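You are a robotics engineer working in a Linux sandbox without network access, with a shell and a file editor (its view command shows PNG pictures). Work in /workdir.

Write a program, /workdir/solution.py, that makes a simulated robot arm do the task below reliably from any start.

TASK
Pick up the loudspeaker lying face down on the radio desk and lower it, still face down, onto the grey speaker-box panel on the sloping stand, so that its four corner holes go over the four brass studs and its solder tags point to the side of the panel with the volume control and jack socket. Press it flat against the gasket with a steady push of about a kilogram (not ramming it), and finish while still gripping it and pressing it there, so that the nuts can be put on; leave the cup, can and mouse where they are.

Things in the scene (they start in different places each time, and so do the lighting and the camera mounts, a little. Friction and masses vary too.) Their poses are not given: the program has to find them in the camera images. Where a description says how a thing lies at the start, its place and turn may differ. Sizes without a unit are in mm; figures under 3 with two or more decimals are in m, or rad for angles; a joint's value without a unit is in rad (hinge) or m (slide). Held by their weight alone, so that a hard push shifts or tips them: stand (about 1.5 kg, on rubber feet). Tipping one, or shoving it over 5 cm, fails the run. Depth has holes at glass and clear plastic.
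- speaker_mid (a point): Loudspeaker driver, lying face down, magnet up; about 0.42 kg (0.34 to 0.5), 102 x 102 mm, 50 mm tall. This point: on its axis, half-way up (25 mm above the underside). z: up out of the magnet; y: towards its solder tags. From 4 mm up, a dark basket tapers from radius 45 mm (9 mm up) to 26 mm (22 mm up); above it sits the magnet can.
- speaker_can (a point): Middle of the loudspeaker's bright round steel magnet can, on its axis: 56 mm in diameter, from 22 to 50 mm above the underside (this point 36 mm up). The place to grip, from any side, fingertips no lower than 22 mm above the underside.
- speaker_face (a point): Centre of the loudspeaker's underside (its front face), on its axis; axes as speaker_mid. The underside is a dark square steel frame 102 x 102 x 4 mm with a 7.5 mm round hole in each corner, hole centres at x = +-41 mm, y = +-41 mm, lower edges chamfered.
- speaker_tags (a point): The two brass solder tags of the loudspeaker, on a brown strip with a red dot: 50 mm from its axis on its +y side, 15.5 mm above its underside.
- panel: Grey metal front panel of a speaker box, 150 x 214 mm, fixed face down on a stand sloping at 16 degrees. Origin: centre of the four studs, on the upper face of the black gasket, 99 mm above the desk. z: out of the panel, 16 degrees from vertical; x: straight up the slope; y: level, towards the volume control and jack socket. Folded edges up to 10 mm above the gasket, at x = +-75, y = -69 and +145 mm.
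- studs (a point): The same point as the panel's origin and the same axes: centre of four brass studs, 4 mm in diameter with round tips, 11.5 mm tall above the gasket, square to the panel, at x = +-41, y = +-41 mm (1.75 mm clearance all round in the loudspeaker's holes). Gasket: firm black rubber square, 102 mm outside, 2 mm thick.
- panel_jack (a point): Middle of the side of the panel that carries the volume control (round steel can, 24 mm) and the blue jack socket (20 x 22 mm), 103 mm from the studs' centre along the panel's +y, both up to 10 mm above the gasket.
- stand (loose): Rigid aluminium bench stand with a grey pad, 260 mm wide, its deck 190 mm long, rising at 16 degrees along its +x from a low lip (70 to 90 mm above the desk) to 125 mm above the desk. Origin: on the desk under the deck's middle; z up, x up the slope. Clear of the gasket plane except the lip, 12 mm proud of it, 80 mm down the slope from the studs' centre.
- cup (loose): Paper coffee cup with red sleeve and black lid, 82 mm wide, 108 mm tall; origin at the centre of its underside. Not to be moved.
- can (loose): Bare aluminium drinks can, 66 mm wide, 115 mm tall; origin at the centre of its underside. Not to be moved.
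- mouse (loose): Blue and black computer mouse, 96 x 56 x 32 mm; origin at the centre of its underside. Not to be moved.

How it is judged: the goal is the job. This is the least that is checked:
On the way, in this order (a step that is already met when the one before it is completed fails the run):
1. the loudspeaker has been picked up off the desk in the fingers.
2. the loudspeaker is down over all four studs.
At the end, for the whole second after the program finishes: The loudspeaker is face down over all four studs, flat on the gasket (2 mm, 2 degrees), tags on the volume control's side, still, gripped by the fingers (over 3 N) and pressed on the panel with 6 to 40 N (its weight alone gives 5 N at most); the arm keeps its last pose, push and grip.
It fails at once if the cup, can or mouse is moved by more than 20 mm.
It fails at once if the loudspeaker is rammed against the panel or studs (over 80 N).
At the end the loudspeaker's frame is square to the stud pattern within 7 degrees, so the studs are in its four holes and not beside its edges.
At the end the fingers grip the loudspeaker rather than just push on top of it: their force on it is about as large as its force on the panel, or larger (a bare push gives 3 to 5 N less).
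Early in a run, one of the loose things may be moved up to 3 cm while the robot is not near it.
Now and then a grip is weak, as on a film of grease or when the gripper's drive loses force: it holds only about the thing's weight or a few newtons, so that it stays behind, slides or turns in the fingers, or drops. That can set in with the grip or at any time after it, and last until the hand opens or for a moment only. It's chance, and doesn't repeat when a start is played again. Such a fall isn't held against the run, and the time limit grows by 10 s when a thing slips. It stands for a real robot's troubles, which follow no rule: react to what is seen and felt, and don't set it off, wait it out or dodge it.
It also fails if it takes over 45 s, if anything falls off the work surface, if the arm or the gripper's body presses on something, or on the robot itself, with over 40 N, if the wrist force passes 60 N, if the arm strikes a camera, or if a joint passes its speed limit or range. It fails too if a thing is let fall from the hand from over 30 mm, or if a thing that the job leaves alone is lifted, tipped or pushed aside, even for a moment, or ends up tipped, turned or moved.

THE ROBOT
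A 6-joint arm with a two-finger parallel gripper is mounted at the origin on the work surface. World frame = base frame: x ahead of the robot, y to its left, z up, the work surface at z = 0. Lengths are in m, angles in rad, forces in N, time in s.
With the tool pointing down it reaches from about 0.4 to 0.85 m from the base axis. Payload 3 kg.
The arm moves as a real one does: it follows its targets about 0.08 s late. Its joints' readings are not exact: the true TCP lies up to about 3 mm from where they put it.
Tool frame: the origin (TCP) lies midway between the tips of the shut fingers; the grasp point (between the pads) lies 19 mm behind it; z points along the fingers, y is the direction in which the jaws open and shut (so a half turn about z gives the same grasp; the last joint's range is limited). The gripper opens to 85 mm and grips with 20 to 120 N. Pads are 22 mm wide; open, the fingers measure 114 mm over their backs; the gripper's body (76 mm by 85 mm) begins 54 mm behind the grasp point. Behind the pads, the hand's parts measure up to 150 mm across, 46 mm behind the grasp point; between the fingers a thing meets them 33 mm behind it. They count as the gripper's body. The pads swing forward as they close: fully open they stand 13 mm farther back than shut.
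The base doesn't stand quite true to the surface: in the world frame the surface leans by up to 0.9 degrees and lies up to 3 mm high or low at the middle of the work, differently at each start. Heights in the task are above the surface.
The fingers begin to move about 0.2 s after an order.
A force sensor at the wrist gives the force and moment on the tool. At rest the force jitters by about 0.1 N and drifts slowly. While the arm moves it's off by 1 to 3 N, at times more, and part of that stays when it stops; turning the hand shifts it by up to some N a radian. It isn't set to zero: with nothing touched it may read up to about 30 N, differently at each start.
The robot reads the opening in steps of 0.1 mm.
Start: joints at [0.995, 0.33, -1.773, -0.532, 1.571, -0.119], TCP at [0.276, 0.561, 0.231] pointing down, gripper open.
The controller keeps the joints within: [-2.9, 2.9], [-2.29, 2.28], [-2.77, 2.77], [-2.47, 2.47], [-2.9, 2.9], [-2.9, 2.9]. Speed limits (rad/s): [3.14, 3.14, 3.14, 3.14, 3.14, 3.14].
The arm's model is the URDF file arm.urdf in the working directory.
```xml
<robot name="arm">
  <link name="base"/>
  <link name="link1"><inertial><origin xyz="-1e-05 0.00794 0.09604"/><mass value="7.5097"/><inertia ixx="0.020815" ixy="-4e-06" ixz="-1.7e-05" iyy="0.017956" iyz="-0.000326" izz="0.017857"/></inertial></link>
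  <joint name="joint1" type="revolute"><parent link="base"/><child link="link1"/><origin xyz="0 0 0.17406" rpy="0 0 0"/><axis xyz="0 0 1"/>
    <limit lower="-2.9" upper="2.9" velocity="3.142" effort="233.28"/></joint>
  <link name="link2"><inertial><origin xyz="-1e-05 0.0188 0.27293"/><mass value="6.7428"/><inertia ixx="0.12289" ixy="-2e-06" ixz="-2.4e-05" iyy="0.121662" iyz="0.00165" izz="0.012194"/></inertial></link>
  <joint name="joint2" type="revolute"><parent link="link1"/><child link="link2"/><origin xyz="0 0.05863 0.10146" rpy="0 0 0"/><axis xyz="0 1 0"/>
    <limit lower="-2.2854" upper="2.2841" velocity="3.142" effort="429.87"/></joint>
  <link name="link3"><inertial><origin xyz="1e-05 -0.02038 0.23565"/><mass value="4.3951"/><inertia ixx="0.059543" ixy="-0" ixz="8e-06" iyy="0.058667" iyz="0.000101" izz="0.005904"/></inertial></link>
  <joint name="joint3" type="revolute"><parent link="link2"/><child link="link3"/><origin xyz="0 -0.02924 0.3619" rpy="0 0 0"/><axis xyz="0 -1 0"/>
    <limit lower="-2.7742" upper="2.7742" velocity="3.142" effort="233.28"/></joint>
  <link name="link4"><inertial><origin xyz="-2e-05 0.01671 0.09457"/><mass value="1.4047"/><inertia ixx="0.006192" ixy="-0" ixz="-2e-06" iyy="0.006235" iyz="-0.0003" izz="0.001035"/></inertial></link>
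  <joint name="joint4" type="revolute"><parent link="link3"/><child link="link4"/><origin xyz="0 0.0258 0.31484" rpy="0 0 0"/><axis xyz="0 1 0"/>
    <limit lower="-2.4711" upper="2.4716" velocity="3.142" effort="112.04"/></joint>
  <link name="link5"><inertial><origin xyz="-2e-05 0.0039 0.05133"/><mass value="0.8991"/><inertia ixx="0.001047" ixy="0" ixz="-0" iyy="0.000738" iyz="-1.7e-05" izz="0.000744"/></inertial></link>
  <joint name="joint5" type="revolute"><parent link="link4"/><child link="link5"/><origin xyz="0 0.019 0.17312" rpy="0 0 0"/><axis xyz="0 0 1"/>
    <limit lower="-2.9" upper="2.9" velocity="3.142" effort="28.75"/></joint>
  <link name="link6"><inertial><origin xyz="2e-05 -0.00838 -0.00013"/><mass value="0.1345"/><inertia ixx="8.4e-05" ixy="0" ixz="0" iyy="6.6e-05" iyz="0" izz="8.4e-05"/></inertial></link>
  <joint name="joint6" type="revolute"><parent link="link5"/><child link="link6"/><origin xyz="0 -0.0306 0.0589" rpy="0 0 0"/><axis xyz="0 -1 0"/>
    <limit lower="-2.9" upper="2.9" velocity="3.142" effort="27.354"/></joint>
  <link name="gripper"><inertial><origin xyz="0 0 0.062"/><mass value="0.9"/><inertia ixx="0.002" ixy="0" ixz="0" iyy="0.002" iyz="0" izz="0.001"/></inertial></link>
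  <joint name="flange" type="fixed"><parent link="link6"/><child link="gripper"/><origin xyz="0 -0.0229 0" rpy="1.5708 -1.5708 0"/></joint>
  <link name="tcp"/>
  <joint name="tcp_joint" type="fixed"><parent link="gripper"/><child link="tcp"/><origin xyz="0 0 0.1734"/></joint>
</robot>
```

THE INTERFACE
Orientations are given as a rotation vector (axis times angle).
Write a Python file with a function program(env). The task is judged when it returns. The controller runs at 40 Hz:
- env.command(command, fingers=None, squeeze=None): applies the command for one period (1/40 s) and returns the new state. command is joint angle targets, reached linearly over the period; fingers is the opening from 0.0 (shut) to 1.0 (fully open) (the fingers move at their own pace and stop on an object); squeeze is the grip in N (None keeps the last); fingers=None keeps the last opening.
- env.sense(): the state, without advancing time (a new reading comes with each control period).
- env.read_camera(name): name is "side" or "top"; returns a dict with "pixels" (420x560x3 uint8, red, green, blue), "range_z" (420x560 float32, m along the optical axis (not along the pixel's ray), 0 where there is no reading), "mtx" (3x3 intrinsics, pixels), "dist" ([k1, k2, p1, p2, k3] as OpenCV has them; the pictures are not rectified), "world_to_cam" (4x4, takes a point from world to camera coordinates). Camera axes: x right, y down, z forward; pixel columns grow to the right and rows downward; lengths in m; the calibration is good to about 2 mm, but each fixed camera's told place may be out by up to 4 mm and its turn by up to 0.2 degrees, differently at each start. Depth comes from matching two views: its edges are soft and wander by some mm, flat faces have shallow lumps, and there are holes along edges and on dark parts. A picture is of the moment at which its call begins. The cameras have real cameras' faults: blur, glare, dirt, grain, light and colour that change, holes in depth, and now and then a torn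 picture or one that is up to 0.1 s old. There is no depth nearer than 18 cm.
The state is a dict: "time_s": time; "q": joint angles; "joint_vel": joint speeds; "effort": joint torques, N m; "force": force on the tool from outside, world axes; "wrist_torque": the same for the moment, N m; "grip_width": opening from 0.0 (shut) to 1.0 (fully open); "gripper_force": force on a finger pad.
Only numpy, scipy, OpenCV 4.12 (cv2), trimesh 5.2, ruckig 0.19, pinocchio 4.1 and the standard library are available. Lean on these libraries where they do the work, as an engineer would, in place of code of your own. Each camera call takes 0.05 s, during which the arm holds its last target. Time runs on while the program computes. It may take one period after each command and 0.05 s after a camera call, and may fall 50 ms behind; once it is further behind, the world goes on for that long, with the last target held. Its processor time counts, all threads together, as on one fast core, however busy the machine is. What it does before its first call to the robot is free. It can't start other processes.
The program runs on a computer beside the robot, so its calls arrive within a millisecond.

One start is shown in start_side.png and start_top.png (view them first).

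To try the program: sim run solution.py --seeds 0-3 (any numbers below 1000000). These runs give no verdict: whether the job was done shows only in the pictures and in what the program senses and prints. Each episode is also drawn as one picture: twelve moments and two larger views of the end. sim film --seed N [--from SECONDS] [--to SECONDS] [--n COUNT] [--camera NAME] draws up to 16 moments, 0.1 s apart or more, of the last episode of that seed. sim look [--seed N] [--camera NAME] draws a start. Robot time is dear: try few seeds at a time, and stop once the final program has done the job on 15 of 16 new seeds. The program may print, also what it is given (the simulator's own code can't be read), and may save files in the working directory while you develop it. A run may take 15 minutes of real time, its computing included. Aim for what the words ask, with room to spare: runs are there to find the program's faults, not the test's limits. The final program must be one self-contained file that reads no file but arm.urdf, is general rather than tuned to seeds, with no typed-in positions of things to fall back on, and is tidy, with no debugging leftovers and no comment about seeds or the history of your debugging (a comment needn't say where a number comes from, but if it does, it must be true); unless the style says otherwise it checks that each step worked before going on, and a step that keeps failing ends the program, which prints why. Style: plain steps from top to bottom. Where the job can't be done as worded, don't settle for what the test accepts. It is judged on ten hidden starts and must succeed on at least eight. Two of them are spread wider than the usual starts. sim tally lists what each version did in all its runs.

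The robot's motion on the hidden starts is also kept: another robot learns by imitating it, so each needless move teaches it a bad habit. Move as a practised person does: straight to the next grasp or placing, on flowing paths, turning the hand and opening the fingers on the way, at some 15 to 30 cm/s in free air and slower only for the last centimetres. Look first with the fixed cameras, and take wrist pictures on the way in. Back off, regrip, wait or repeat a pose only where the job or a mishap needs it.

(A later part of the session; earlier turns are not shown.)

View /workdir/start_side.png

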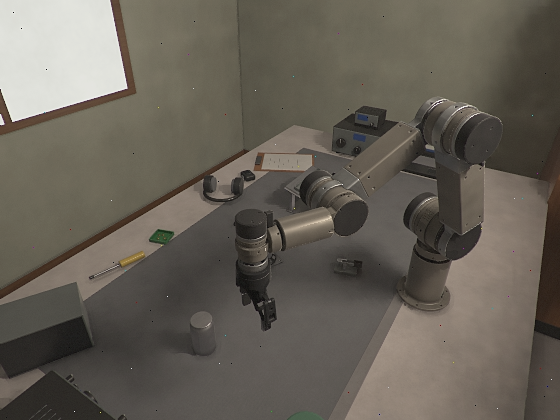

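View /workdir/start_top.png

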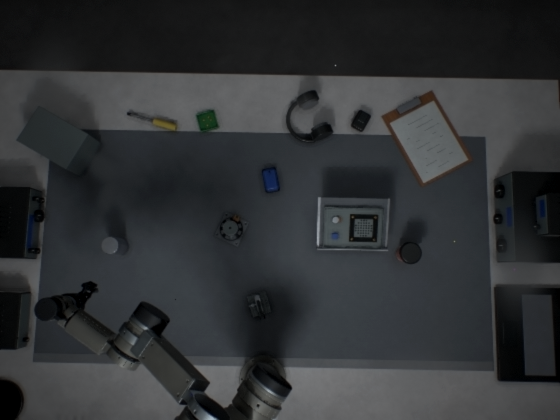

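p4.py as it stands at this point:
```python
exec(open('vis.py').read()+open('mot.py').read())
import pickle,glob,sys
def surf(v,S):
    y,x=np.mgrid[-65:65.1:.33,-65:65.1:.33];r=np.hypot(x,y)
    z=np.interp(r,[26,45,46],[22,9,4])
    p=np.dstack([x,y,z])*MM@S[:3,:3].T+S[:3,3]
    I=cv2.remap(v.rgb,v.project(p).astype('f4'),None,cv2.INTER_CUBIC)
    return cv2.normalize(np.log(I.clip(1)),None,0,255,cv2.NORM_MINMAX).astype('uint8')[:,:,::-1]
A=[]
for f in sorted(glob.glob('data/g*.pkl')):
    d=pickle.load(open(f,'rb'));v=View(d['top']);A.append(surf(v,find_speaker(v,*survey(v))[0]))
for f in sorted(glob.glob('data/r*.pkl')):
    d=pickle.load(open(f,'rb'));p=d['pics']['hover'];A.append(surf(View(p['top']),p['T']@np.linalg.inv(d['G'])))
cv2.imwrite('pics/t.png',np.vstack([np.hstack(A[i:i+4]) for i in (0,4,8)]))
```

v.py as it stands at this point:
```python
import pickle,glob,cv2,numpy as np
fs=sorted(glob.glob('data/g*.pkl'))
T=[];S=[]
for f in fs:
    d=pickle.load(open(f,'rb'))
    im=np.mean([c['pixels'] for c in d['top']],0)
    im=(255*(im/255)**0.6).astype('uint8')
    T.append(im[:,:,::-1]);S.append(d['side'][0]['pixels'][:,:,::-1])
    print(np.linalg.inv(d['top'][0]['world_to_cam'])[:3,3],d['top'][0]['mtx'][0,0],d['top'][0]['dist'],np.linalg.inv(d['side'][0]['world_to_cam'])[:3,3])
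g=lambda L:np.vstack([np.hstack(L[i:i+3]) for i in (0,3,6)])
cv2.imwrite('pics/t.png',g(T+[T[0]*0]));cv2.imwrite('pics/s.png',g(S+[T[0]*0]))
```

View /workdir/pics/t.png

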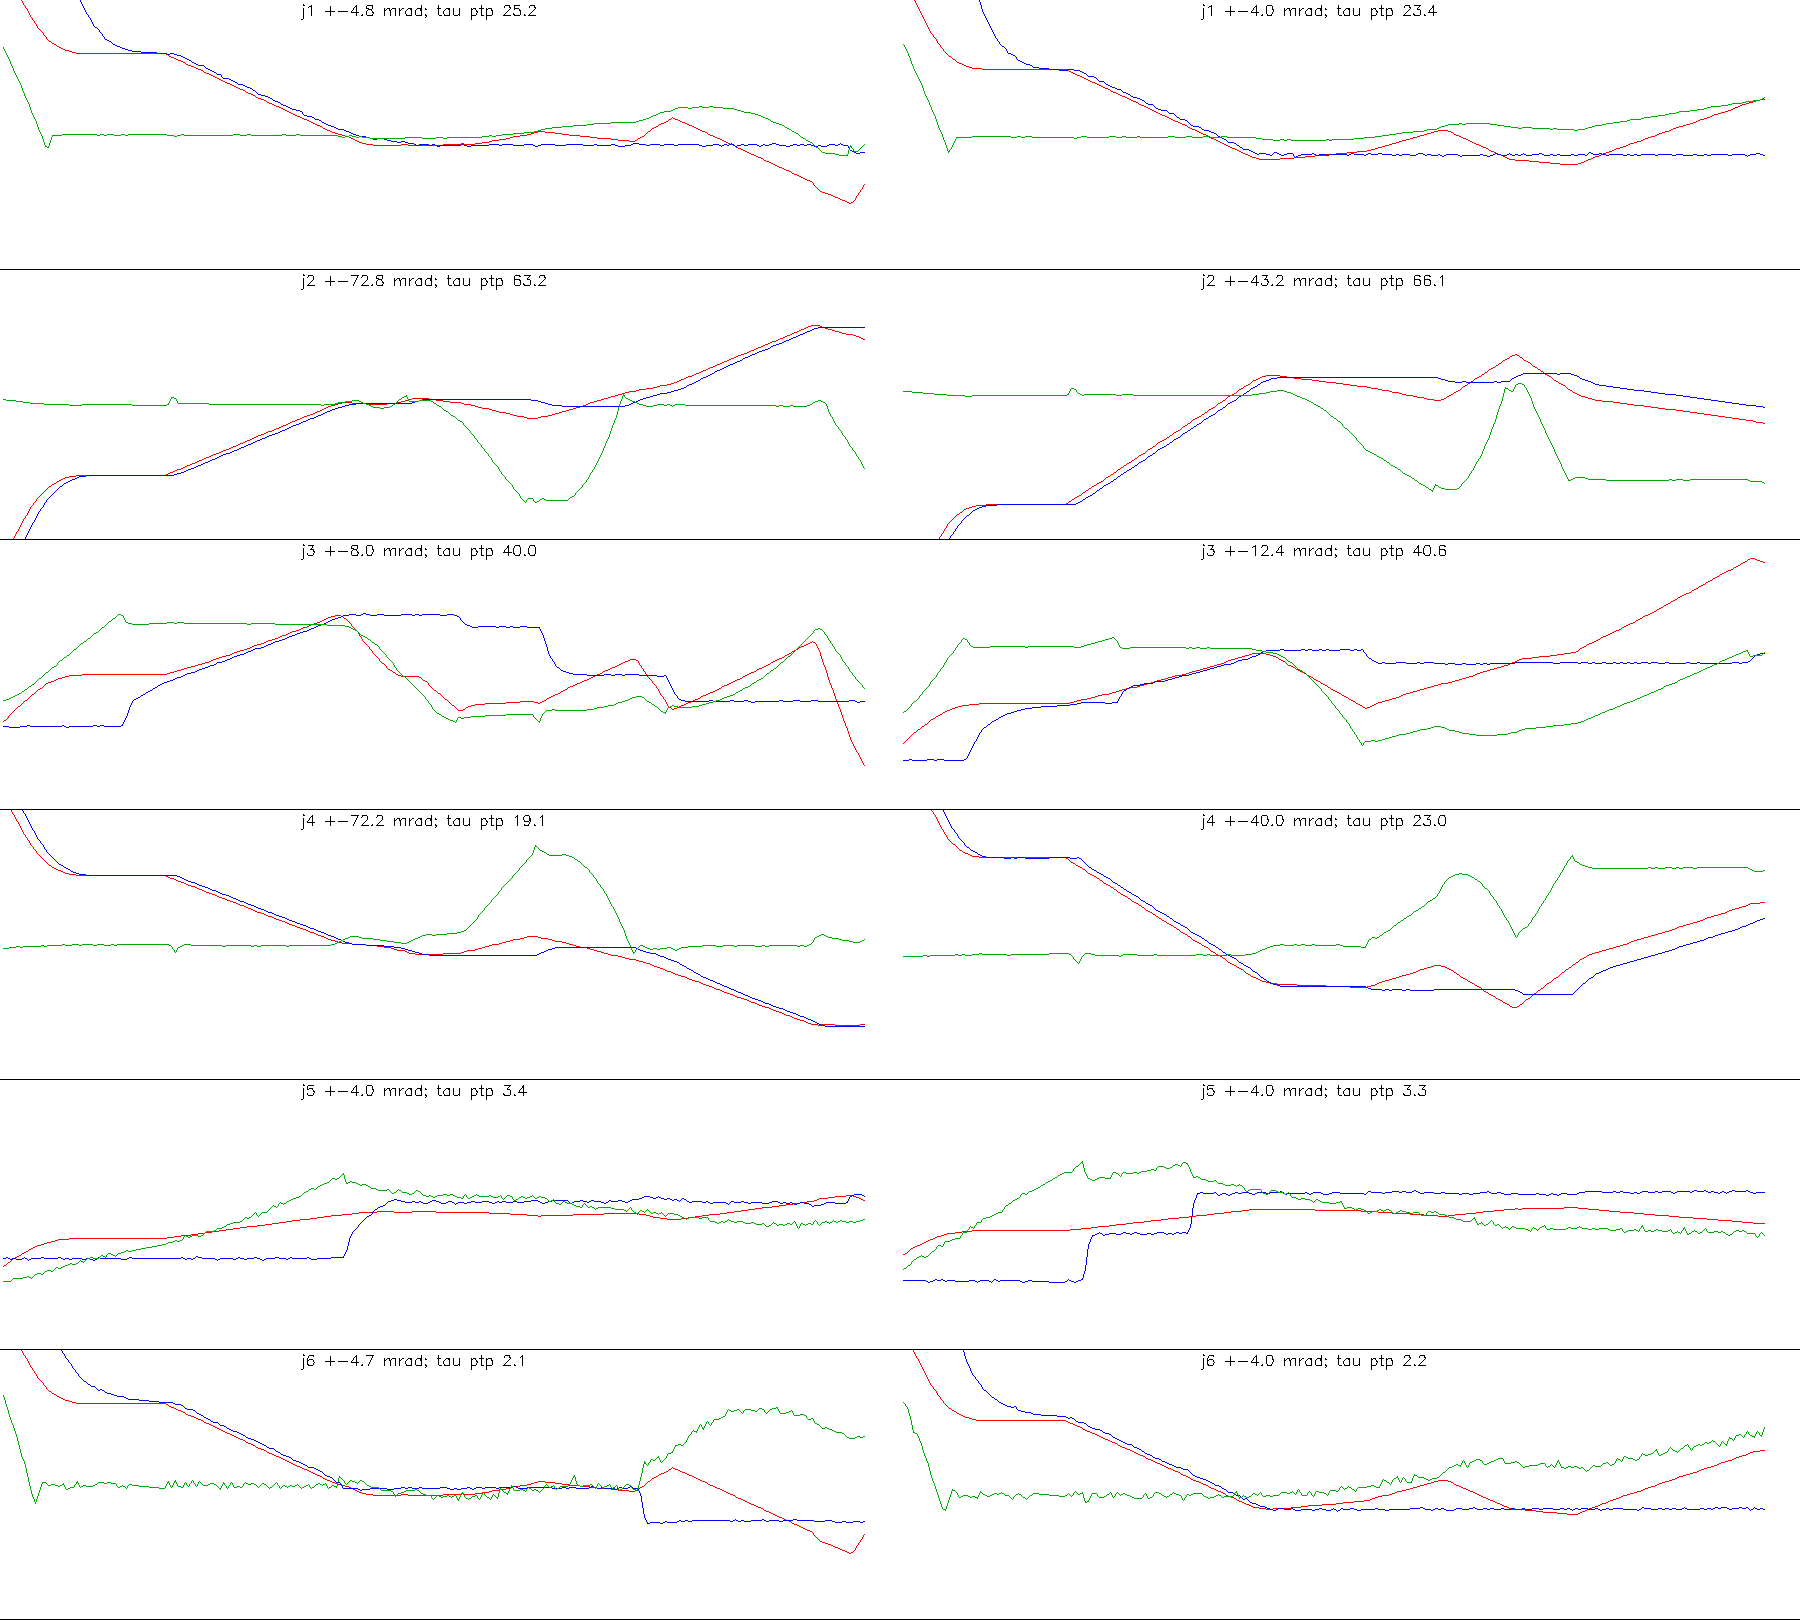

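```bash
cd /workdir; cat > p6.py <<'E'
exec(open('vis.py').read()+open('mot.py').read())
import pickle,glob,sys
from scipy.signal import lfilter
np.set_printoptions(precision=3,suppress=True,linewidth=200)
D=[]
for f in glob.glob('data/r*.pkl'):
    d=pickle.load(open(f,'rb'));L=d['L']
    t=np.array([l[1]['time_s'] for l in L]);q=np.array([l[1]['q'] for l in L]);c=np.array([ik(l[2],l[1]['q']) for l in L]);e=np.array([l[1]['effort'] for l in L]);tag=np.array([l[0] for l in L])
    D.append((t,q,c,e,tag))
for j in range(6):
    A=[];b=[]
    for t,q,c,e,tag in D:
        i0=np.where(tag=='press')[0][0]
        for i in range(i0+12,len(t)-8,2):
            if np.ptp(q[i-3:i+9,j])<2.5e-4:
                qq=q[i-3:i+9,j].mean()
                A.append([(c[i-2:i+6,j]-qq).sum()*DT,c[i+6,j]-c[i-2,j]]);b.append(e[i+8,j]-e[i,j])
    A=np.array(A);k=np.linalg.lstsq(A,b,rcond=None)[0];print(j+1,len(b),'ki,kp',k,np.std(b),np.std(b-A@k))
# lag model
for j in range(6):
  res=[]
  for dl in range(4):
    for a in np.arange(0,.9,.03):
        r=[]
        for t,q,c,e,tag in D:
            m=tag=='reach';x=c[m,j]-c[m,j][0];y=lfilter(np.r_[[0]*dl,1-a],[1,-a],x);r.append(y+c[m,j][0]-q[m,j])
        res.append((np.median(abs(np.concatenate(r))),dl,a))
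  print(np.array(sorted(res)[:3])*[1e3,1,1])
E
python p6.py
cat > p7.py <<'E'
exec(open('vis.py').read()+open('mot.py').read())
import pickle,glob,sys
acc=[];W=[]
y,x=np.mgrid[-60:61,-60:61]*1.;r=np.hypot(x,y);z=np.interp(r,[26,45,46],[22,9,4])
for n,f in enumerate(sorted(glob.glob('data/g*.pkl'))[:7]):
    d=pickle.load(open(f,'rb'));v=View(d['top']);S=find_speaker(v,*survey(v))[0]
    p=np.dstack([x,y,z])*MM@S[:3,:3].T+S[:3,3]
    I=cv2.remap(v.rgb.mean(2),v.project(p).astype('f4'),None,cv2.INTER_CUBIC);I/=np.median(I[(r>48)&(abs(x)<49)&(abs(y)<49)])
    e=(np.linalg.inv(v.world_to_cam@S))[:3,3];e=e[:2]/e[2]
    vis=(np.hypot(x+e[0]*(50-z),y+e[1]*(50-z))>31)&~((y>25)&(abs(x)<20))
    I[~vis]=np.nan
    for k in range(4): acc+=[np.rot90(I,k),np.rot90(I,k).T]
m=np.nan_to_num(np.nanmedian(acc,0),nan=1)
np.set_printoptions(precision=2,suppress=True,linewidth=200)
th=np.degrees(np.arctan2(y,x))%45;th=np.minimum(th,45-th)
for rr in range(28,51): print(rr,np.array([m[(abs(r-rr)<.6)&(abs(th-a)<2)].mean() for a in range(1,23,3)]))
cv2.imwrite('pics/t.png',cv2.resize(np.clip(m*300-100,0,255).astype('uint8'),None,fx=6,fy=6))
E
python p7.py 2>/dev/null
```

View /workdir/pics/t.png

```text
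1 267 ki,kp [2118.473 3661.33 ] 2.171588148797289 1.4586140073956233
2 93 ki,kp [1887.437 6483.939] 20.908899783556645 3.9446100422080232
3 200 ki,kp [4407.103 3441.022] 6.626002647430969 2.8508913895955077
4 89 ki,kp [1836.38  1347.209] 5.431214163060467 1.648783790561938
5 324 ki,kp [914.178  95.42 ] 0.1758197685980122 0.12582535390537533
6 267 ki,kp [605.303 280.616] 0.25381338608470416 0.16402574610110418
[[0.592 3.    0.15 ]
 [0.656 3.    0.18 ]
 [0.675 3.    0.24 ]]
[[1.494 3.    0.42 ]
 [1.521 3.    0.45 ]
 [1.771 2.    0.63 ]]
[[2.029 2.    0.57 ]
 [2.181 3.    0.24 ]
 [2.193 3.    0.21 ]]
[[0.626 3.    0.33 ]
 [0.654 3.    0.36 ]
 [0.667 3.    0.3  ]]
[[0.351 3.    0.9  ]
 [0.358 2.    0.9  ]
 [0.371 1.    0.9  ]]
[[0.614 2.    0.54 ]
 [1.412 3.    0.18 ]
 [1.417 3.    0.21 ]]
28 [0.72 0.72 0.7  0.69 0.64 0.62 0.6  0.55]
29 [0.7  0.72 0.69 0.66 0.64 0.6  0.55 0.53]
30 [0.73 0.73 0.73 0.69 0.65 0.55 0.53 0.49]
31 [0.78 0.77 0.74 0.72 0.63 0.54 0.47 0.44]
32 [0.8  0.81 0.77 0.74 0.65 0.52 0.44 0.41]
33 [0.81 0.8  0.81 0.76 0.64 0.51 0.42 0.38]
34 [0.81 0.82 0.8  0.75 0.6  0.49 0.4  0.35]
35 [0.8  0.79 0.79 0.73 0.61 0.48 0.38 0.34]
36 [0.78 0.77 0.76 0.71 0.58 0.46 0.34 0.3 ]
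37 [0.76 0.76 0.73 0.68 0.56 0.41 0.31 0.28]
38 [0.74 0.74 0.71 0.63 0.51 0.36 0.29 0.27]
39 [0.69 0.69 0.67 0.61 0.46 0.35 0.3  0.29]
40 [0.64 0.64 0.62 0.58 0.47 0.38 0.33 0.33]
41 [0.61 0.61 0.59 0.57 0.48 0.41 0.39 0.37]
42 [0.61 0.62 0.6  0.57 0.51 0.47 0.46 0.46]
43 [0.64 0.65 0.64 0.61 0.6  0.56 0.56 0.56]
44 [0.71 0.71 0.69 0.68 0.67 0.65 0.67 0.65]
45 [0.76 0.77 0.77 0.76 0.77 0.76 0.76 0.77]
46 [0.82 0.82 0.83 0.81 0.84 0.84 0.83 0.83]
47 [0.88 0.89 0.88 0.88 0.9  0.91 0.9  0.91]
48 [0.92 0.93 0.93 0.92 0.94 0.95 0.95 0.96]
49 [0.96 0.95 0.95 0.95 0.96 0.96 0.98 0.99]
50 [0.96 0.96 0.95 0.97 0.97 0.98 1.   1.01]
```

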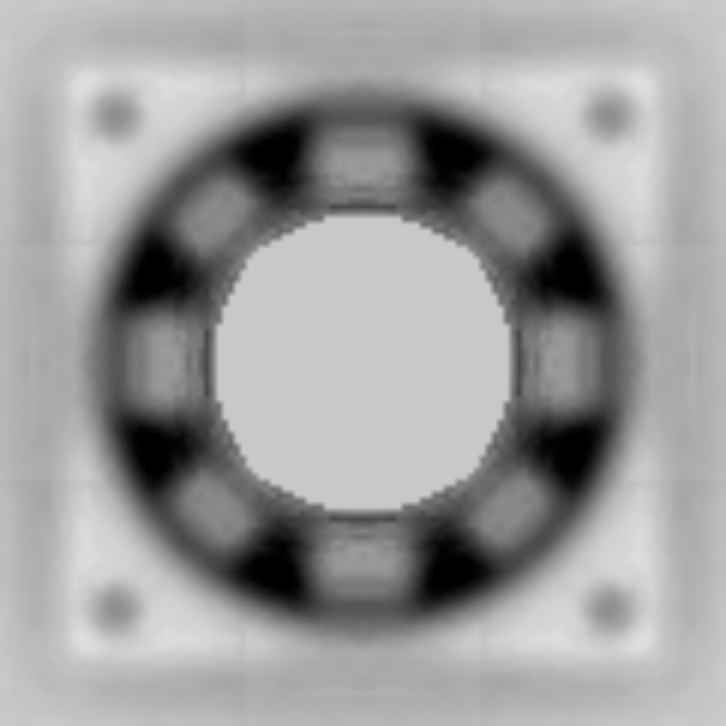

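```bash
cd /workdir; cat > idt.py <<'E'
import numpy as np,pickle
def program(env):
    q0=env.sense()['q'].copy();L=[]
    def go(q):
        s=env.command(q);L.append(np.r_[s['time_s'],q-q0,s['q']-q0,s['effort'],s['joint_vel']])
    def ramp(a,b,T):
        for u in np.linspace(0,1,int(T*40)+1)[1:]: go(q0+(a+(b-a)*u)*1e-3)
    ramp(0,20,1);ramp(20,20,1);ramp(19,19,2.5);ramp(16,16,2);ramp(22,22,2);ramp(12,12,1.5);ramp(12,32,2);ramp(32,12,2);ramp(12,12,1);ramp(12,15,2);ramp(15,15,1)
    np.save('/workdir/data/id.npy',L)
E
sim run idt.py --seeds 5; cat > p8.py <<'E'
import numpy as np,cv2
L=np.load('data/id.npy');t=L[:,0];row=[]
for j in range(6):
    I=np.full((270,1800,3),255,'uint8');e=L[:,13+j]
    for y,col in(((L[:,1+j]-.022)/.012,(0,0,255)),((L[:,7+j]-.022)/.012,(255,0,0)),((e-(e.max()+e.min())/2)/np.ptp(e)*1.8,(0,170,0))):
        cv2.polylines(I,[np.c_[t*100,135-y*135].astype('i4')],0,col,1)
    cv2.putText(I,'j%d tau ptp %.1f'%(j+1,np.ptp(e)),(300,15),0,.5,(0,0,0));I[-1]=0;row.append(I)
cv2.imwrite('pics/t.png',np.vstack(row))
np.set_printoptions(precision=2,suppress=True,linewidth=200)
for i0 in(78,258): print(np.c_[L[i0:i0+16,:1],L[i0:i0+16,1:2]*1e3,L[i0:i0+16,7:13]*1e3,L[i0:i0+16,13:19]])
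E
python p8.py
```

View /workdir/pics/t.png

```text
seed 5: ran (19.3 s)
  peaks (forces smoothed over 0.04 s; joint_speed as a share of its limit): {'wrist_N': 0.66, 'joint_speed': 0.03}
seed 5 drawn, picture: /workdir/pics/film_13_5.png
1 run
[[  1.98  20.    20.09  20.03  19.97  20.    19.99  20.02  14.53 -10.33  39.19   2.05   1.57   1.27]
 [  2.    20.    20.06  20.    20.01  19.97  19.96  20.03  14.6  -10.36  39.2    2.09   1.55   1.24]
 [  2.02  19.    20.05  20.02  20.02  20.    20.03  19.99  13.94 -11.21  38.82   1.95   1.46   1.31]
 [  2.05  19.    20.04  20.05  20.02  20.04  19.99  20.01  11.1  -15.43  36.95   1.26   1.44   1.17]
 [  2.08  19.    20.08  20.01  19.99  20.01  20.    19.98  10.24 -16.99  36.13   0.93   1.18   1.07]
 [  2.1   19.    20.03  20.    19.99  19.98  20.02  19.99  10.1  -17.56  35.63   0.59   1.25   0.96]
 [  2.12  19.    20.09  19.99  20.01  20.02  20.01  20.01  10.15 -18.01  35.22   0.35   1.1    0.94]
 [  2.15  19.    20.08  20.05  20.02  20.02  20.02  20.01   9.91 -18.47  34.98   0.15   0.96   0.84]
 [  2.17  19.    20.03  20.05  20.01  20.03  19.97  20.     9.63 -18.92  34.62  -0.01   1.09   0.87]
 [  2.2   19.    20.1   20.02  20.01  20.    20.03  20.     9.39 -19.4   34.32  -0.13   0.97   0.79]
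 [  2.23  19.    20.04  20.04  20.04  20.01  20.03  20.     9.16 -19.97  33.91  -0.32   0.96   0.75]
 [  2.25  19.    20.05  20.02  20.03  20.    19.99  20.02   8.82 -20.56  33.7   -0.48   0.89   0.64]
 [  2.27  19.    20.07  19.99  20.03  20.01  19.99  19.98   8.52 -21.21  33.25  -0.63   0.89   0.62]
 [  2.3   19.    20.06  20.02  20.02  19.97  20.    20.03   8.18 -21.71  33.01  -0.91   0.9    0.62]
 [  2.33  19.    20.07  20.02  20.03  20.02  19.97  20.01   7.82 -22.45  32.72  -1.02   0.74   0.53]
 [  2.35  19.    20.02  20.04  20.03  19.98  19.97  19.97   7.41 -23.04  32.27  -1.16   0.77   0.52]]
[[  6.47  16.    15.99  15.98  16.01  16.01  15.99  16.   -15.72 -68.23   6.93 -13.3   -1.54  -1.28]
 [  6.5   16.    16.02  15.98  16.03  15.99  16.02  16.02 -15.68 -68.18   6.84 -13.16  -1.58  -1.34]
 [  6.53  22.    16.    16.04  15.98  15.97  15.98  16.01 -12.26 -63.23   8.97 -12.61  -1.44  -1.2 ]
 [  6.55  22.    16.01  15.99  15.98  16.    15.97  16.02   4.68 -37.53  19.89  -8.79  -0.57  -0.54]
 [  6.58  22.    15.99  15.98  16.06  16.02  16.    15.97   9.5  -28.02  25.17  -6.08   0.25   0.19]
 [  6.6   22.    15.98  16.    16.02  16.    16.01  16.03  10.34 -24.78  27.92  -4.17   0.7    0.67]
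 [  6.62  22.    16.03  16.01  16.01  16.    16.02  16.03  10.63 -22.8   30.03  -2.94   1.06   1.12]
 [  6.65  22.    16.01  16.    16.01  15.99  15.99  16.04  11.32 -20.29  31.87  -1.71   1.42   1.53]
 [  6.67  22.    15.99  16.01  16.03  15.99  15.99  16.16  12.33 -17.51  33.87  -0.64   1.7    1.56]
 [  6.7   22.    16.02  16.    16.    16.    16.03  17.36  13.84 -14.43  35.74   0.41   1.83   1.36]
 [  6.72  22.    16.05  15.99  16.03  15.99  16.77  18.27  15.54 -11.02  37.72   1.49   1.58   1.26]
 [  6.75  22.    16.02  16.01  16.01  15.99  17.75  18.67  17.36  -7.52  39.7    2.47   1.5    1.3 ]
 [  6.78  22.    16.01  15.98  15.99  16.    18.38  18.89  19.23  -3.93  41.64   3.45   1.53   1.35]
 [  6.8   22.    16.13  16.27  16.19  16.09  18.71  19.17  16.65  -7.87  40.19   3.56   1.57   1.33]
 [  6.83  22.    16.6   16.75  16.84  16.98  19.01  19.52  15.57  -9.48  39.07   2.27   1.64   1.3 ]
 [  6.85  22.    17.11  17.28  17.41  17.82  19.31  19.76  15.32  -9.82  39.33   1.85   1.65   1.37]]
```

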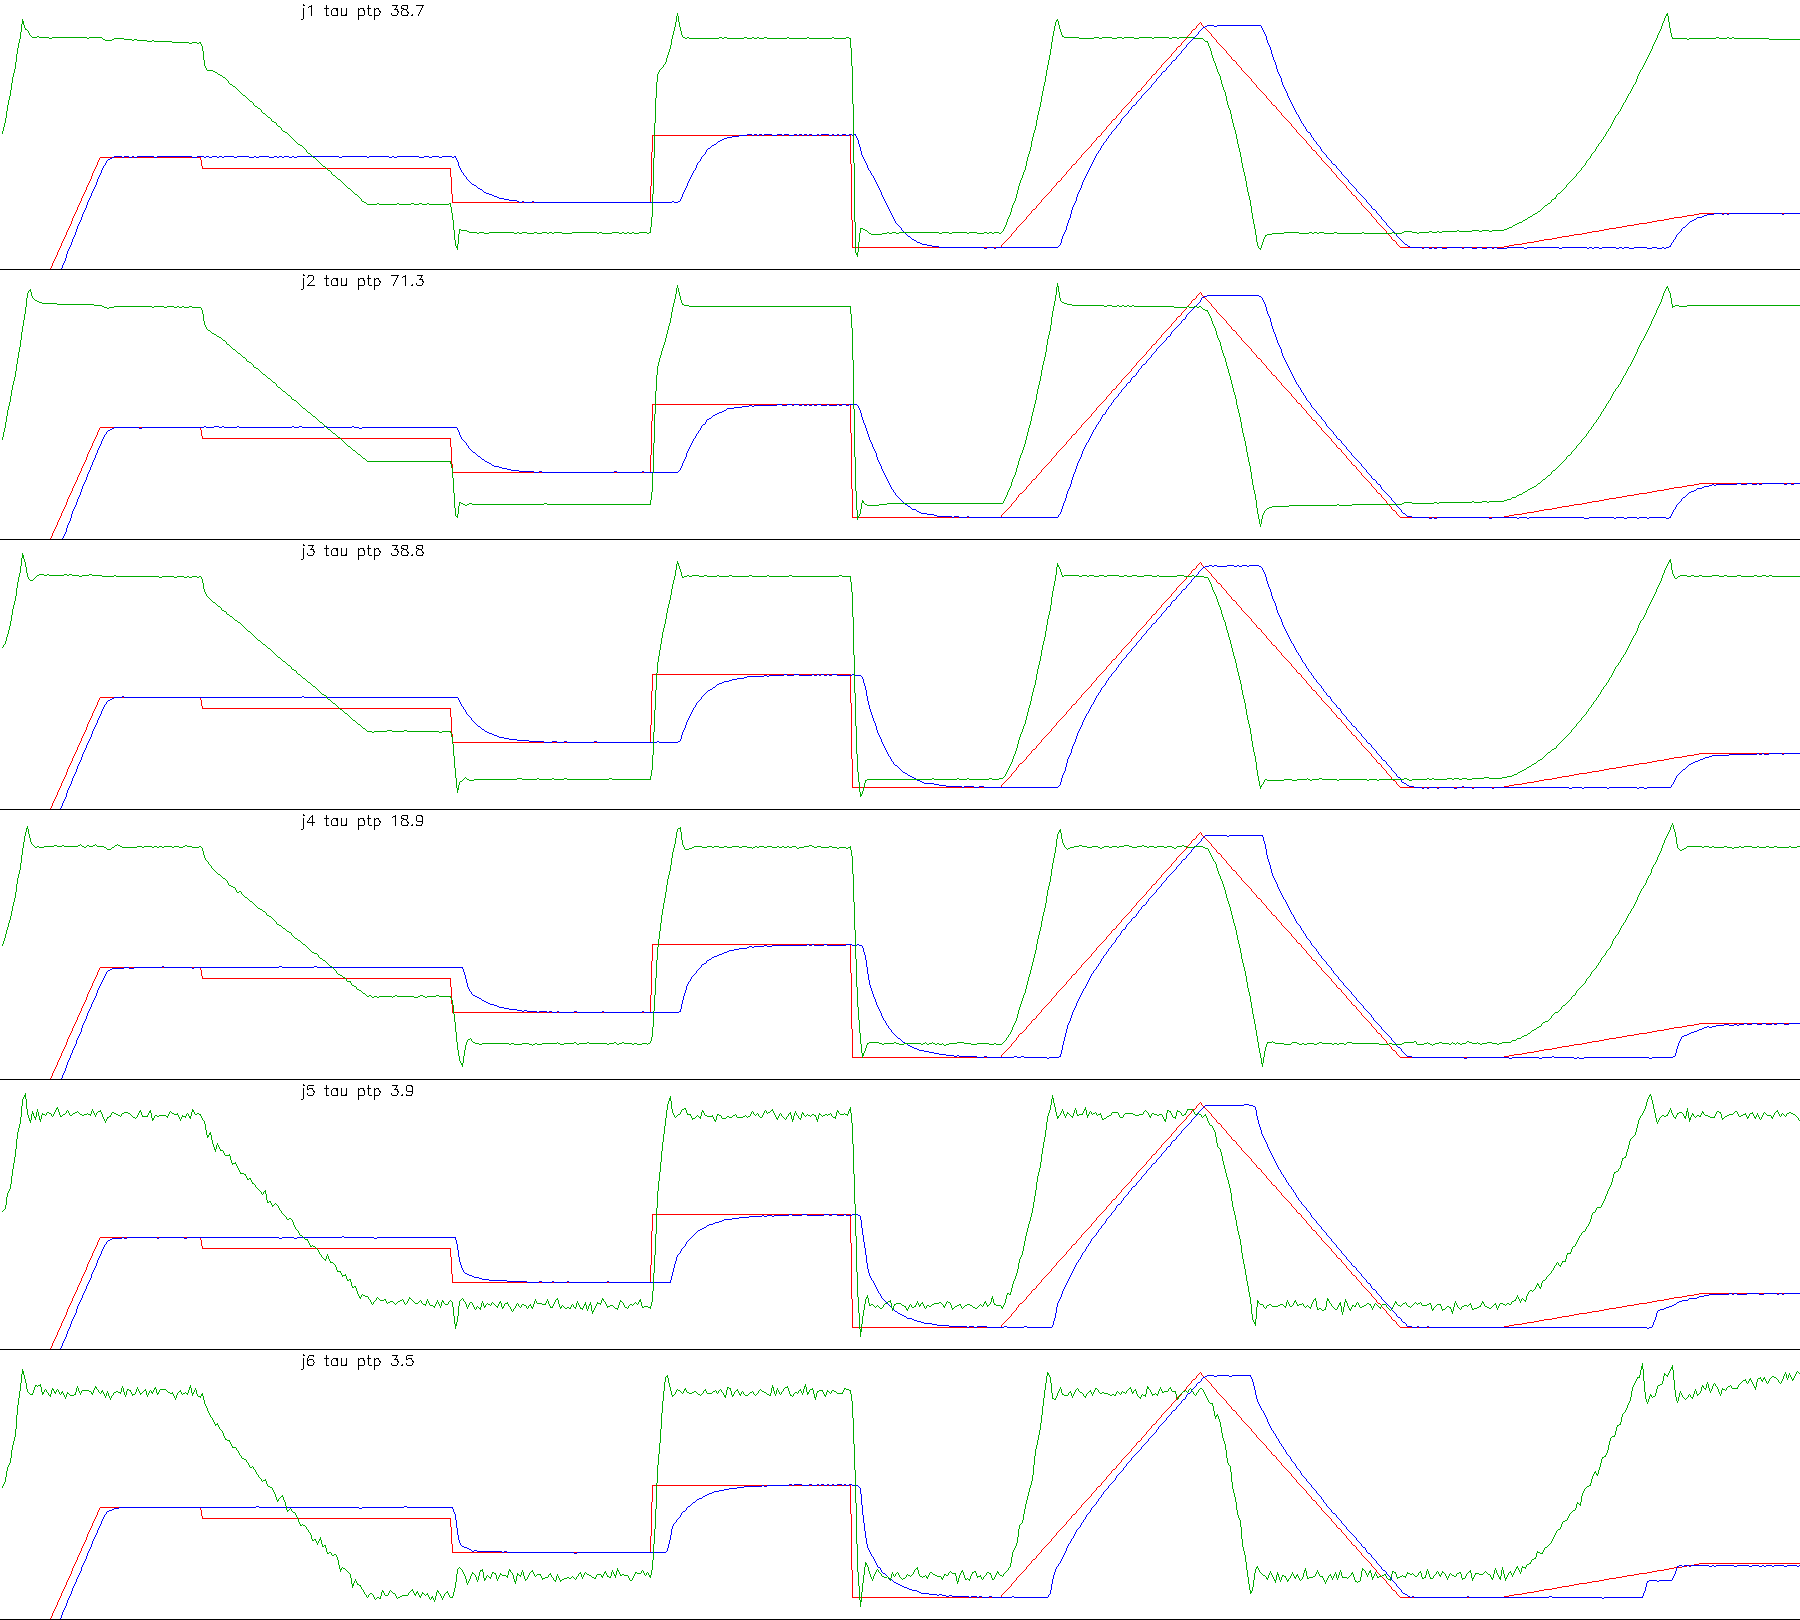

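```bash
cd /workdir; cat > idt.py <<'E'
import numpy as np,pickle
def program(env):
    s=env.sense();q0=s['q'].copy();L=[];w=np.zeros(6);d=np.zeros(6);mode=0;B=.004
    def go(q):
        nonlocal s,w,d
        e=q-s['q']
        d=np.where(abs(e)>.0002,np.sign(e),d) if mode==0 else np.tanh(e/.0003)
        u=B*d-w;w=w+u*.1
        s=env.command(q+u);L.append(np.r_[s['time_s'],q-q0,s['q']-q0,s['effort'],s['joint_vel']])
    def ramp(a,b,T):
        for u in np.linspace(0,1,int(T*40)+1)[1:]: go(q0+(a+(b-a)*u)*1e-3)
    ramp(0,20,.5)
    for mode,B in((0,.004),(1,.004),(0,.005)):
        ramp(20,20,.5);ramp(19,19,.7);ramp(19,29,1);ramp(29,19,1);ramp(19,22,1);ramp(22,20,1);ramp(20,20,.5)
    np.save('/workdir/data/id.npy',L)
E
sim run idt.py --seeds 6; python p8.py >/dev/null
```

View /workdir/pics/t.png

```text
seed 6: ran (18.9 s)
  peaks (forces smoothed over 0.04 s; joint_speed as a share of its limit): {'wrist_N': 0.91, 'joint_speed': 0.03}
seed 6 drawn, picture: /workdir/pics/film_14_6.png
1 run
```

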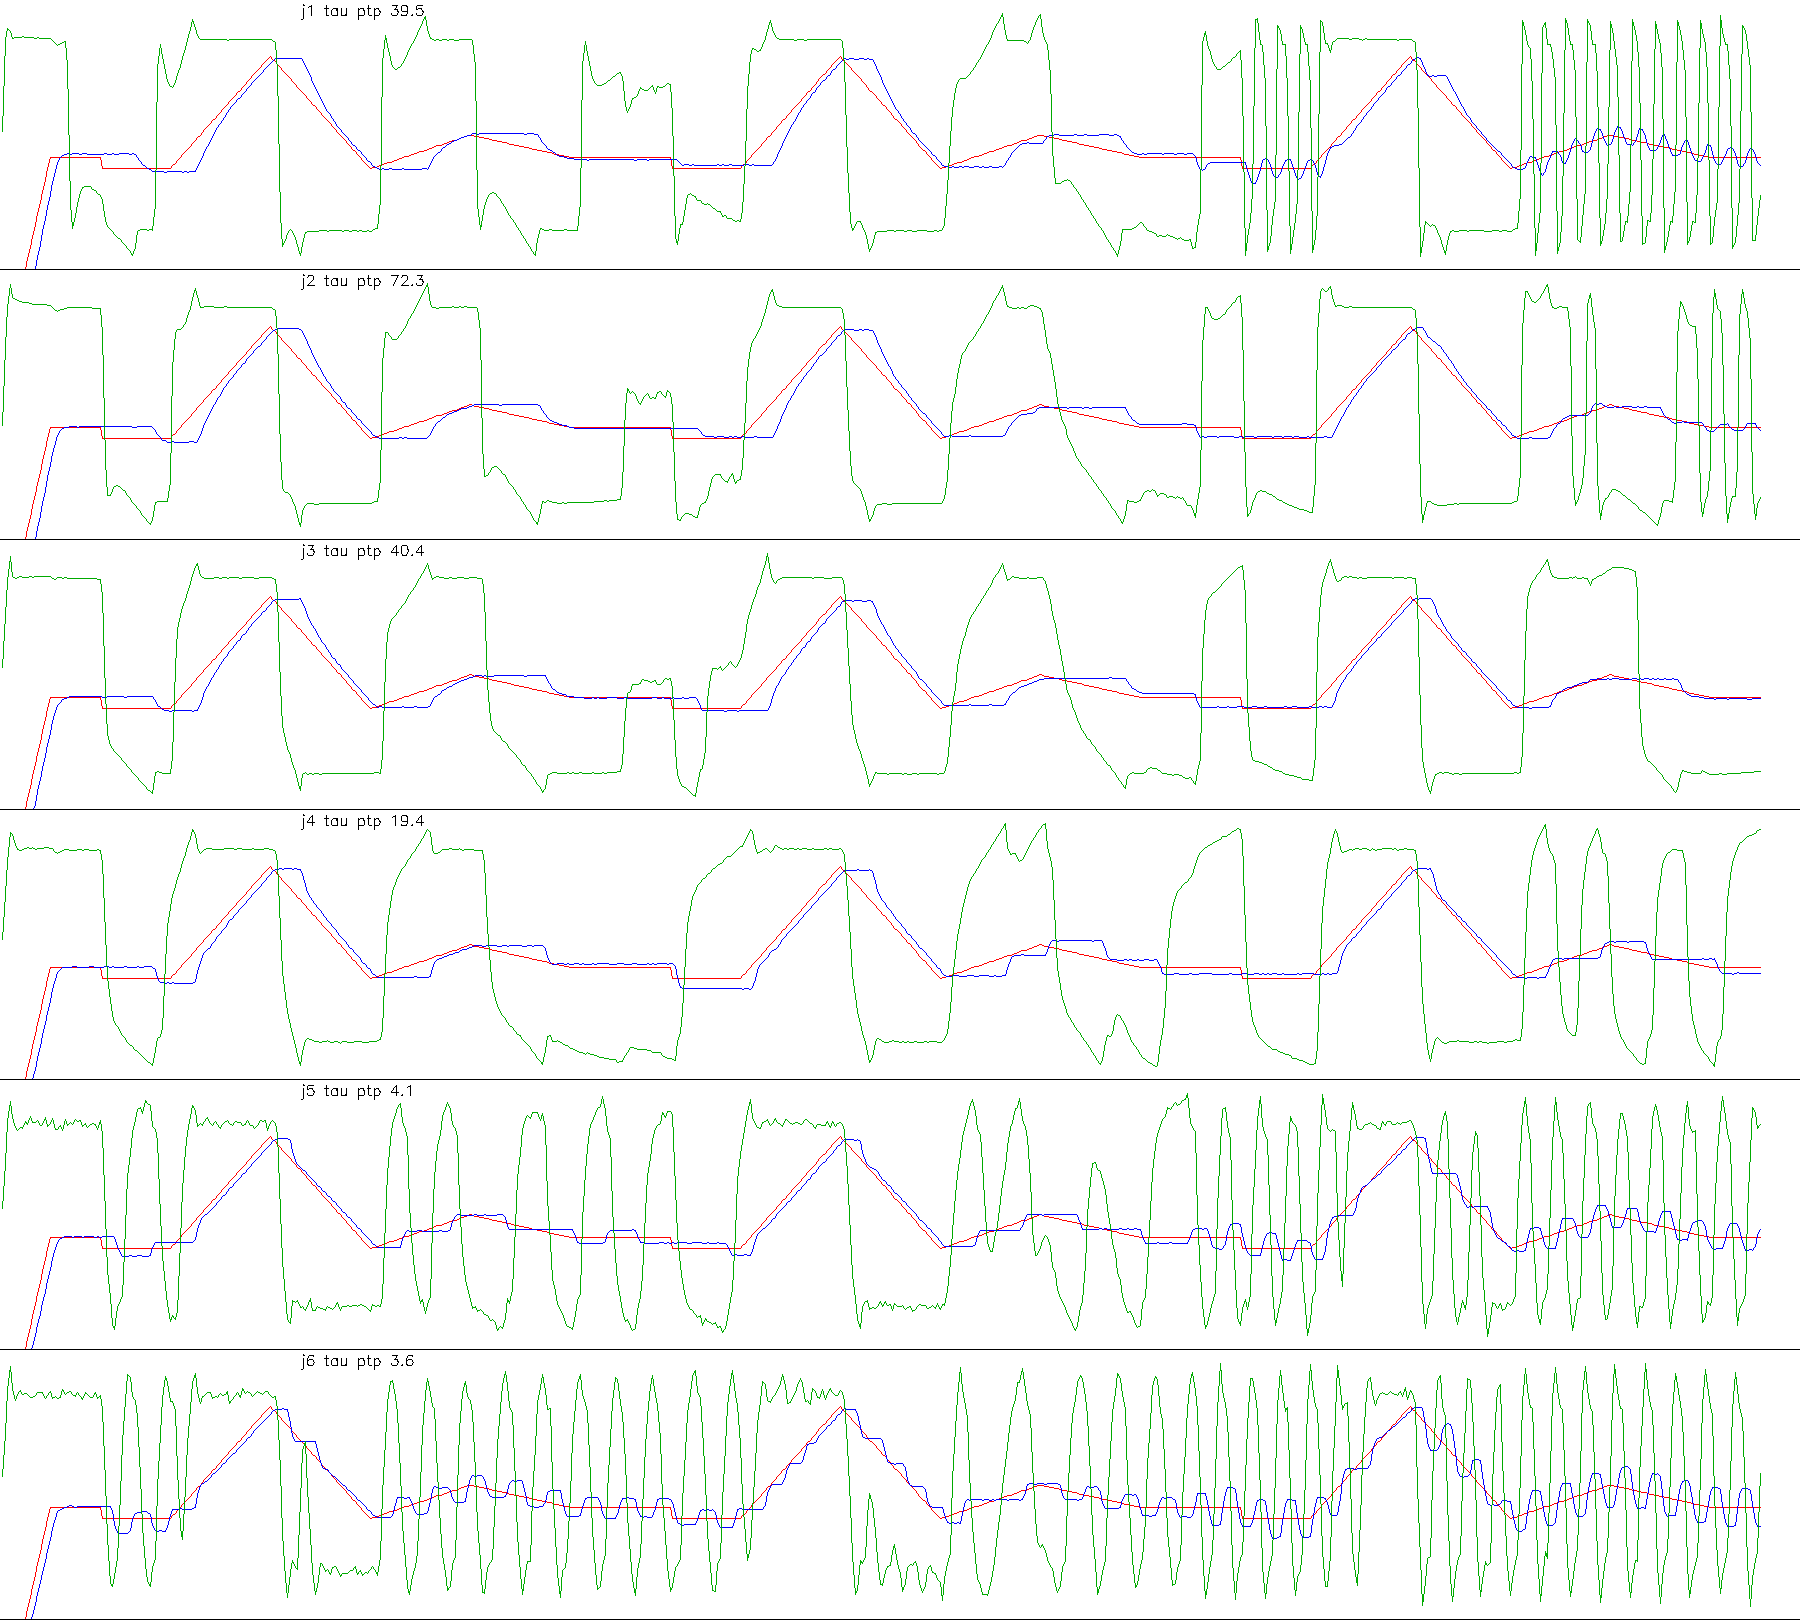

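```bash
cd /workdir; cat > fit.py <<'E'
def soft(d):
    """A step from 0 to 1 at d = 0 (mm), blurred as the cameras blur it."""
    return ndtr(d / 2.2)

class Pattern:
    def __init__(self, patches):
        self.xyz = np.concatenate([p for p, _, _ in patches]) * MM
        self.shade = np.concatenate([s for _, s, _ in patches])
        self.member = np.repeat(np.eye(len(patches), dtype=np.float32), [len(s) for _, s, _ in patches], 0)
        self.weight = np.array([w for _, _, w in patches])

    def scorer(self, view, T, seen=None):
        seen = np.ones(len(self.xyz), bool) if seen is None else seen
        M, xyz, shade = self.member[seen], self.xyz[seen], self.shade[seen]
        count = M.sum(0).clip(1)
        share = count / self.member.sum(0)
        weight = self.weight * share * (share > 0.5)
        shade = shade - M @ (shade @ M / count)
        shade = (shade / (M @ np.sqrt(shade ** 2 @ M + 1e-9))).astype(np.float32)
        xyz1 = np.c_[xyz, np.ones(len(xyz))].T.astype(np.float32)
        P = view.K @ (view.world_to_cam @ T)[:3]
        def score(moves):
            c = (P @ shifts(moves)).astype(np.float32) @ xyz1
            g = cv2.remap(view.grey, c[:, 0] / c[:, 2] * 2 + .5, c[:, 1] / c[:, 2] * 2 + .5, cv2.INTER_LINEAR)
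            g -= (g @ M / count.astype(np.float32)) @ M.T
            ncc = (g * shade) @ M / np.sqrt(g * g @ M + count * 1.0)
            return ncc @ weight / max(weight.sum(), 1e-9)
        return score

def shifts(moves):
    """rows: x,y mm, yaw deg, [rx, ry deg, z mm]"""
    m = np.atleast_2d(moves).astype(float)
    m = np.pad(m, ((0, 0), (0, 6 - m.shape[1])))
    T = np.tile(np.eye(4), (len(m), 1, 1))
    T[:, :3, :3] = Rotation.from_rotvec(m[:, [3, 4, 2]], degrees=True).as_matrix()
    T[:, :3, 3] = m[:, [0, 1, 5]] * MM
    return T

def best_move(score, *axes):
    grid = np.stack(np.meshgrid(*axes), -1).reshape(-1, len(axes))
    move = grid[score(grid).argmax()]
    near = np.stack(np.meshgrid(*[[-1., 0, 1] if len(a) > 1 else [0.] for a in axes]), -1).reshape(-1, len(axes))
    for step in (1, 1, 1, .5, .5, .5, .25, .25, .12, .12):
        s = score(move + step * near)
        move = move + step * near[s.argmax()]
    return move, s.max()

def speaker_pattern(holes=.5):
    x, y = (a.ravel() for a in np.meshgrid(*[np.arange(-48., 49, 2)] * 2))
    r, a = np.hypot(x, y), np.arctan2(y, x)
    z = np.interp(r, [26, 45, 46], [22, 9, 4])
    b = (a + np.pi / 8) % (np.pi / 4) - np.pi / 8
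    window = soft(8 - abs(r * np.sin(b))) * soft(r * np.cos(b) - 29) * soft(39.5 - r * np.cos(b))
    shade = soft(r - 44.5) + 0.8 * window
    clear = ~((y > 24) & (abs(x) < 17))
    patches = []
    for k in range(16):
        m = (r > 31) & (r < 50) & (np.cos(a - k * np.pi / 8) > np.cos(np.pi / 8)) & clear
        if m.sum() > 60: patches.append((np.c_[x, y, z][m], shade[m], 1))
    x, y = (a.ravel() for a in np.meshgrid(*[np.arange(-7.5, 8, 1.5)] * 2))
    r = np.hypot(x, y)
    for cx, cy, cz, rad, w in [(41, 41, 3, 7, holes), (-41, 41, 3, 7, holes), (41, -41, 3, 7, holes), (-41, -41, 3, 7, holes), (0, 0, 50, 9, 2)]:
        m = r < rad
        patches.append((np.c_[x + cx, y + cy, 0 * x + cz][m], soft(r - 3)[m], w))
    return Pattern(patches)

def gasket_pattern():
    across, along = (a.ravel() for a in np.meshgrid(np.arange(33., 58, 1.5), np.arange(-7.5, 8, 3)))
    patches = []
    for k in range(4):
        R = pose(rotvec=(0, 0, k * np.pi / 2))[:3, :3]
        for mid in (-24, -8, 8, 24):
            patches.append((np.c_[across, along + mid, 0 * along] @ R.T, soft(across - 51) + .85*soft(34.5 - across), 1))
        for mid in (-41, 41):
            m = across > 46
            patches.append((np.c_[across, along + mid, 0 * along][m] @ R.T, soft(across - 51)[m], .5))
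    return Pattern(patches)

def in_sight(view, T, xyz, held):
    eye = np.linalg.inv(view.world_to_cam @ T)[:3, 3]
    def at(z):
        p = xyz + (eye - xyz) * (z - xyz[:, 2:]) / (eye[2] - xyz[:, 2:])
        return abs(p[:, 0]), abs(p[:, 1]), np.hypot(p[:, 0], p[:, 1])
    seen = (at(0.05)[2] > 0.031) | (xyz[:, 2] > 0.049)
    if held:
        for z in (0.03, 0.05, 0.07, 0.09):
            x, y, _ = at(z)
            seen &= (x > (0.015 if z < .06 else 0.023)) | (y > 0.075) | (xyz[:, 2] > z)
        for z in (0.096, 0.15, 0.2, 0.25):
            seen &= at(z)[2] > 0.043
    return seen
E
sed -i 's/^import numpy as np/import numpy as np\nfrom scipy.special import ndtr/; s/^        self.rgb = .*/&\n        self.grey = cv2.resize(self.rgb.mean(2), None, fx=2, fy=2, interpolation=cv2.INTER_CUBIC)/' vis.py
cat > p9.py <<'E'
exec(open('vis.py').read()+open('mot.py').read()+open('fit.py').read())
import pickle,glob,sys,time
np.set_printoptions(precision=2,suppress=True,linewidth=200)
G=gasket_pattern();A=np.arange
for f in sorted(glob.glob('data/g*.pkl')):
    d=pickle.load(open(f,'rb'));v=View(d['top'][:4]);s=survey(v);S=find_speaker(v,*s)[0];pan=find_panel(v,*s)[0]
    o=[]
    for h in(0,.5):
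        SP=speaker_pattern(h);t=time.time();sc=SP.scorer(v,S,in_sight(v,S,SP.xyz,False));o+=best_move(sc,[-2,0,2],[-2,0,2],A(-15,16,3))
    o+=best_move(sc,[-2,0,2],[-2,0,2],A(-15,16,3),[-1,1],[-1,1])
    print(f,*[np.round(k,2) for k in o],'| gasket',*best_move(G.scorer(v,pan),[-2,0,2],[-2,0,2],[-1,1]))
for f in sorted(glob.glob('data/r*.pkl')):
    d=pickle.load(open(f,'rb'))
    for nm in('hover','end'):
      p=d['pics'][nm];v=View(p['top']);S=p['T']@np.linalg.inv(d['G']);o=[]
      for h in(0,.5,1.5):
        SP=speaker_pattern(h);t=time.time();seen=in_sight(v,S,SP.xyz,True);sc=SP.scorer(v,S,seen);o+=best_move(sc,A(-12,13,3),A(-12,13,3),A(-15,16,3))
      print(f,nm,seen.sum(),*[np.round(k,2) for k in o],round(time.time()-t,3))
    for v in (View(d['top']),View(d['pics']['shut']['top'])):print('   gasket',*best_move(G.scorer(v,d['pan']),[-2,0,2],[-2,0,2],[-1,1]))
E
OMP_NUM_THREADS=1 python p9.py
```

```text
data/g0_15102.pkl [-1.25 -0.25  0.25] 0.84 [-1.13 -0.37 -0.75] 0.84 [-1.5  -0.38 -0.75 -0.25  1.25] 0.84 | gasket [ 0.   -0.25  0.13] 0.9785470485687255
data/g1_27713.pkl [ 0.87  0.5  -0.37] 0.75 [ 1.    0.63 -0.25] 0.75 [ 1.5   0.63  0.    0.13 -1.87] 0.76 | gasket [0. 0. 0.] 0.9841210007667541
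data/g2_27810.pkl [ 0.25 -0.75  0.37] 0.84 [ 0.25 -0.88  0.62] 0.84 [ 0.25 -1.25  0.62 -1.37 -0.12] 0.84 | gasket [ 0.   -0.13  0.13] 0.9825309336185455
data/g3_27843.pkl [0.75 0.5  2.5 ] 0.75 [0.87 0.62 2.  ] 0.75 [ 1.12  0.63  1.88  0.63 -1.24] 0.75 | gasket [ 0.12 -0.25  0.  ] 0.9876698300242424
data/g4_27871.pkl [-0.37 -1.5  -1.13] 0.85 [-0.5  -1.38 -0.13] 0.84 [-0.62 -1.88 -0.12 -1.88  0.74] 0.85 | gasket [0.12 0.25 0.  ] 0.9807432681322098
data/g5_33173.pkl [ 0.37 -0.63 -2.  ] 0.8 [ 0.38 -0.5  -0.75] 0.81 [ 0.63 -0.75 -1.   -0.87 -0.88] 0.81 | gasket [0.   0.25 0.13] 0.9866557151079178
data/g6_33179.pkl [0.12 1.25 0.37] 0.85 [0.   1.38 0.63] 0.82 [ 0.25  1.87  0.99  1.5  -0.88] 0.83 | gasket [-0.88  0.13 -0.87] 0.9712484195828438
data/g7_33246.pkl [-0.63  0.38 -6.38] 0.83 [-0.62  0.5  -8.75] 0.82 [-0.62  0.5  -8.74  0.13 -0.01] 0.82 | gasket [-0.12 -0.12  0.  ] 0.9837516382336616
data/ra_128.pkl hover 1040 [ 3.88  0.26 -3.26] 0.72 [ 3.37  0.13 -0.62] 0.7 [ 3.25  0.75 -0.87] 0.69 0.014
data/ra_128.pkl end 1040 [3.88 0.   1.75] 0.69 [ 3.87  0.75 -2.75] 0.6 [  8.87   5.   -11.25] 0.5 0.014
   gasket [-0.5   0.87  0.  ] 0.9785523593425751
   gasket [-0.25  0.62  0.12] 0.9730483442544937
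data/ra_191.pkl hover 937 [-15.74   5.49 -12.24] 0.52 [-15.37   4.62  -9.62] 0.45 [11.12  7.87 -0.13] 0.38 0.013
data/ra_191.pkl end 937 [10.    9.    9.75] 0.46 [10.12  5.62 16.25] 0.43 [10.38  5.63 16.37] 0.46 0.013
   gasket [0.12 0.12 0.  ] 0.9807335272431373
   gasket [0.12 0.13 0.  ] 0.9814910128712654
data/rb_104.pkl hover 1021 [-5.25 -3.62  1.24] 0.96 [-5.63 -3.5   1.12] 0.95 [-5.88 -3.5   1.12] 0.94 0.014
data/rb_104.pkl end 1009 [-6.38 -4.37  1.87] 0.95 [-6.88 -4.37  1.49] 0.94 [-7.13 -4.5   1.38] 0.93 0.013
   gasket [-0.13  0.5   0.  ] 0.9824143007397652
   gasket [-0.12  0.37 -0.12] 0.9859165728092194
data/rb_141.pkl hover 1048 [11.63 -0.88 12.5 ] 0.95 [11.25 -0.75 10.75] 0.93 [11.   -0.75 10.5 ] 0.93 0.014
data/rb_141.pkl end 1048 [12.87 -0.5  12.99] 0.93 [12.5  0.  11. ] 0.93 [12.38  0.13 10.75] 0.93 0.013
   gasket [-3.75  2.   -0.74] 0.2692088020965457
   gasket [-0.12  0.62  0.12] 0.9853868007659912
```

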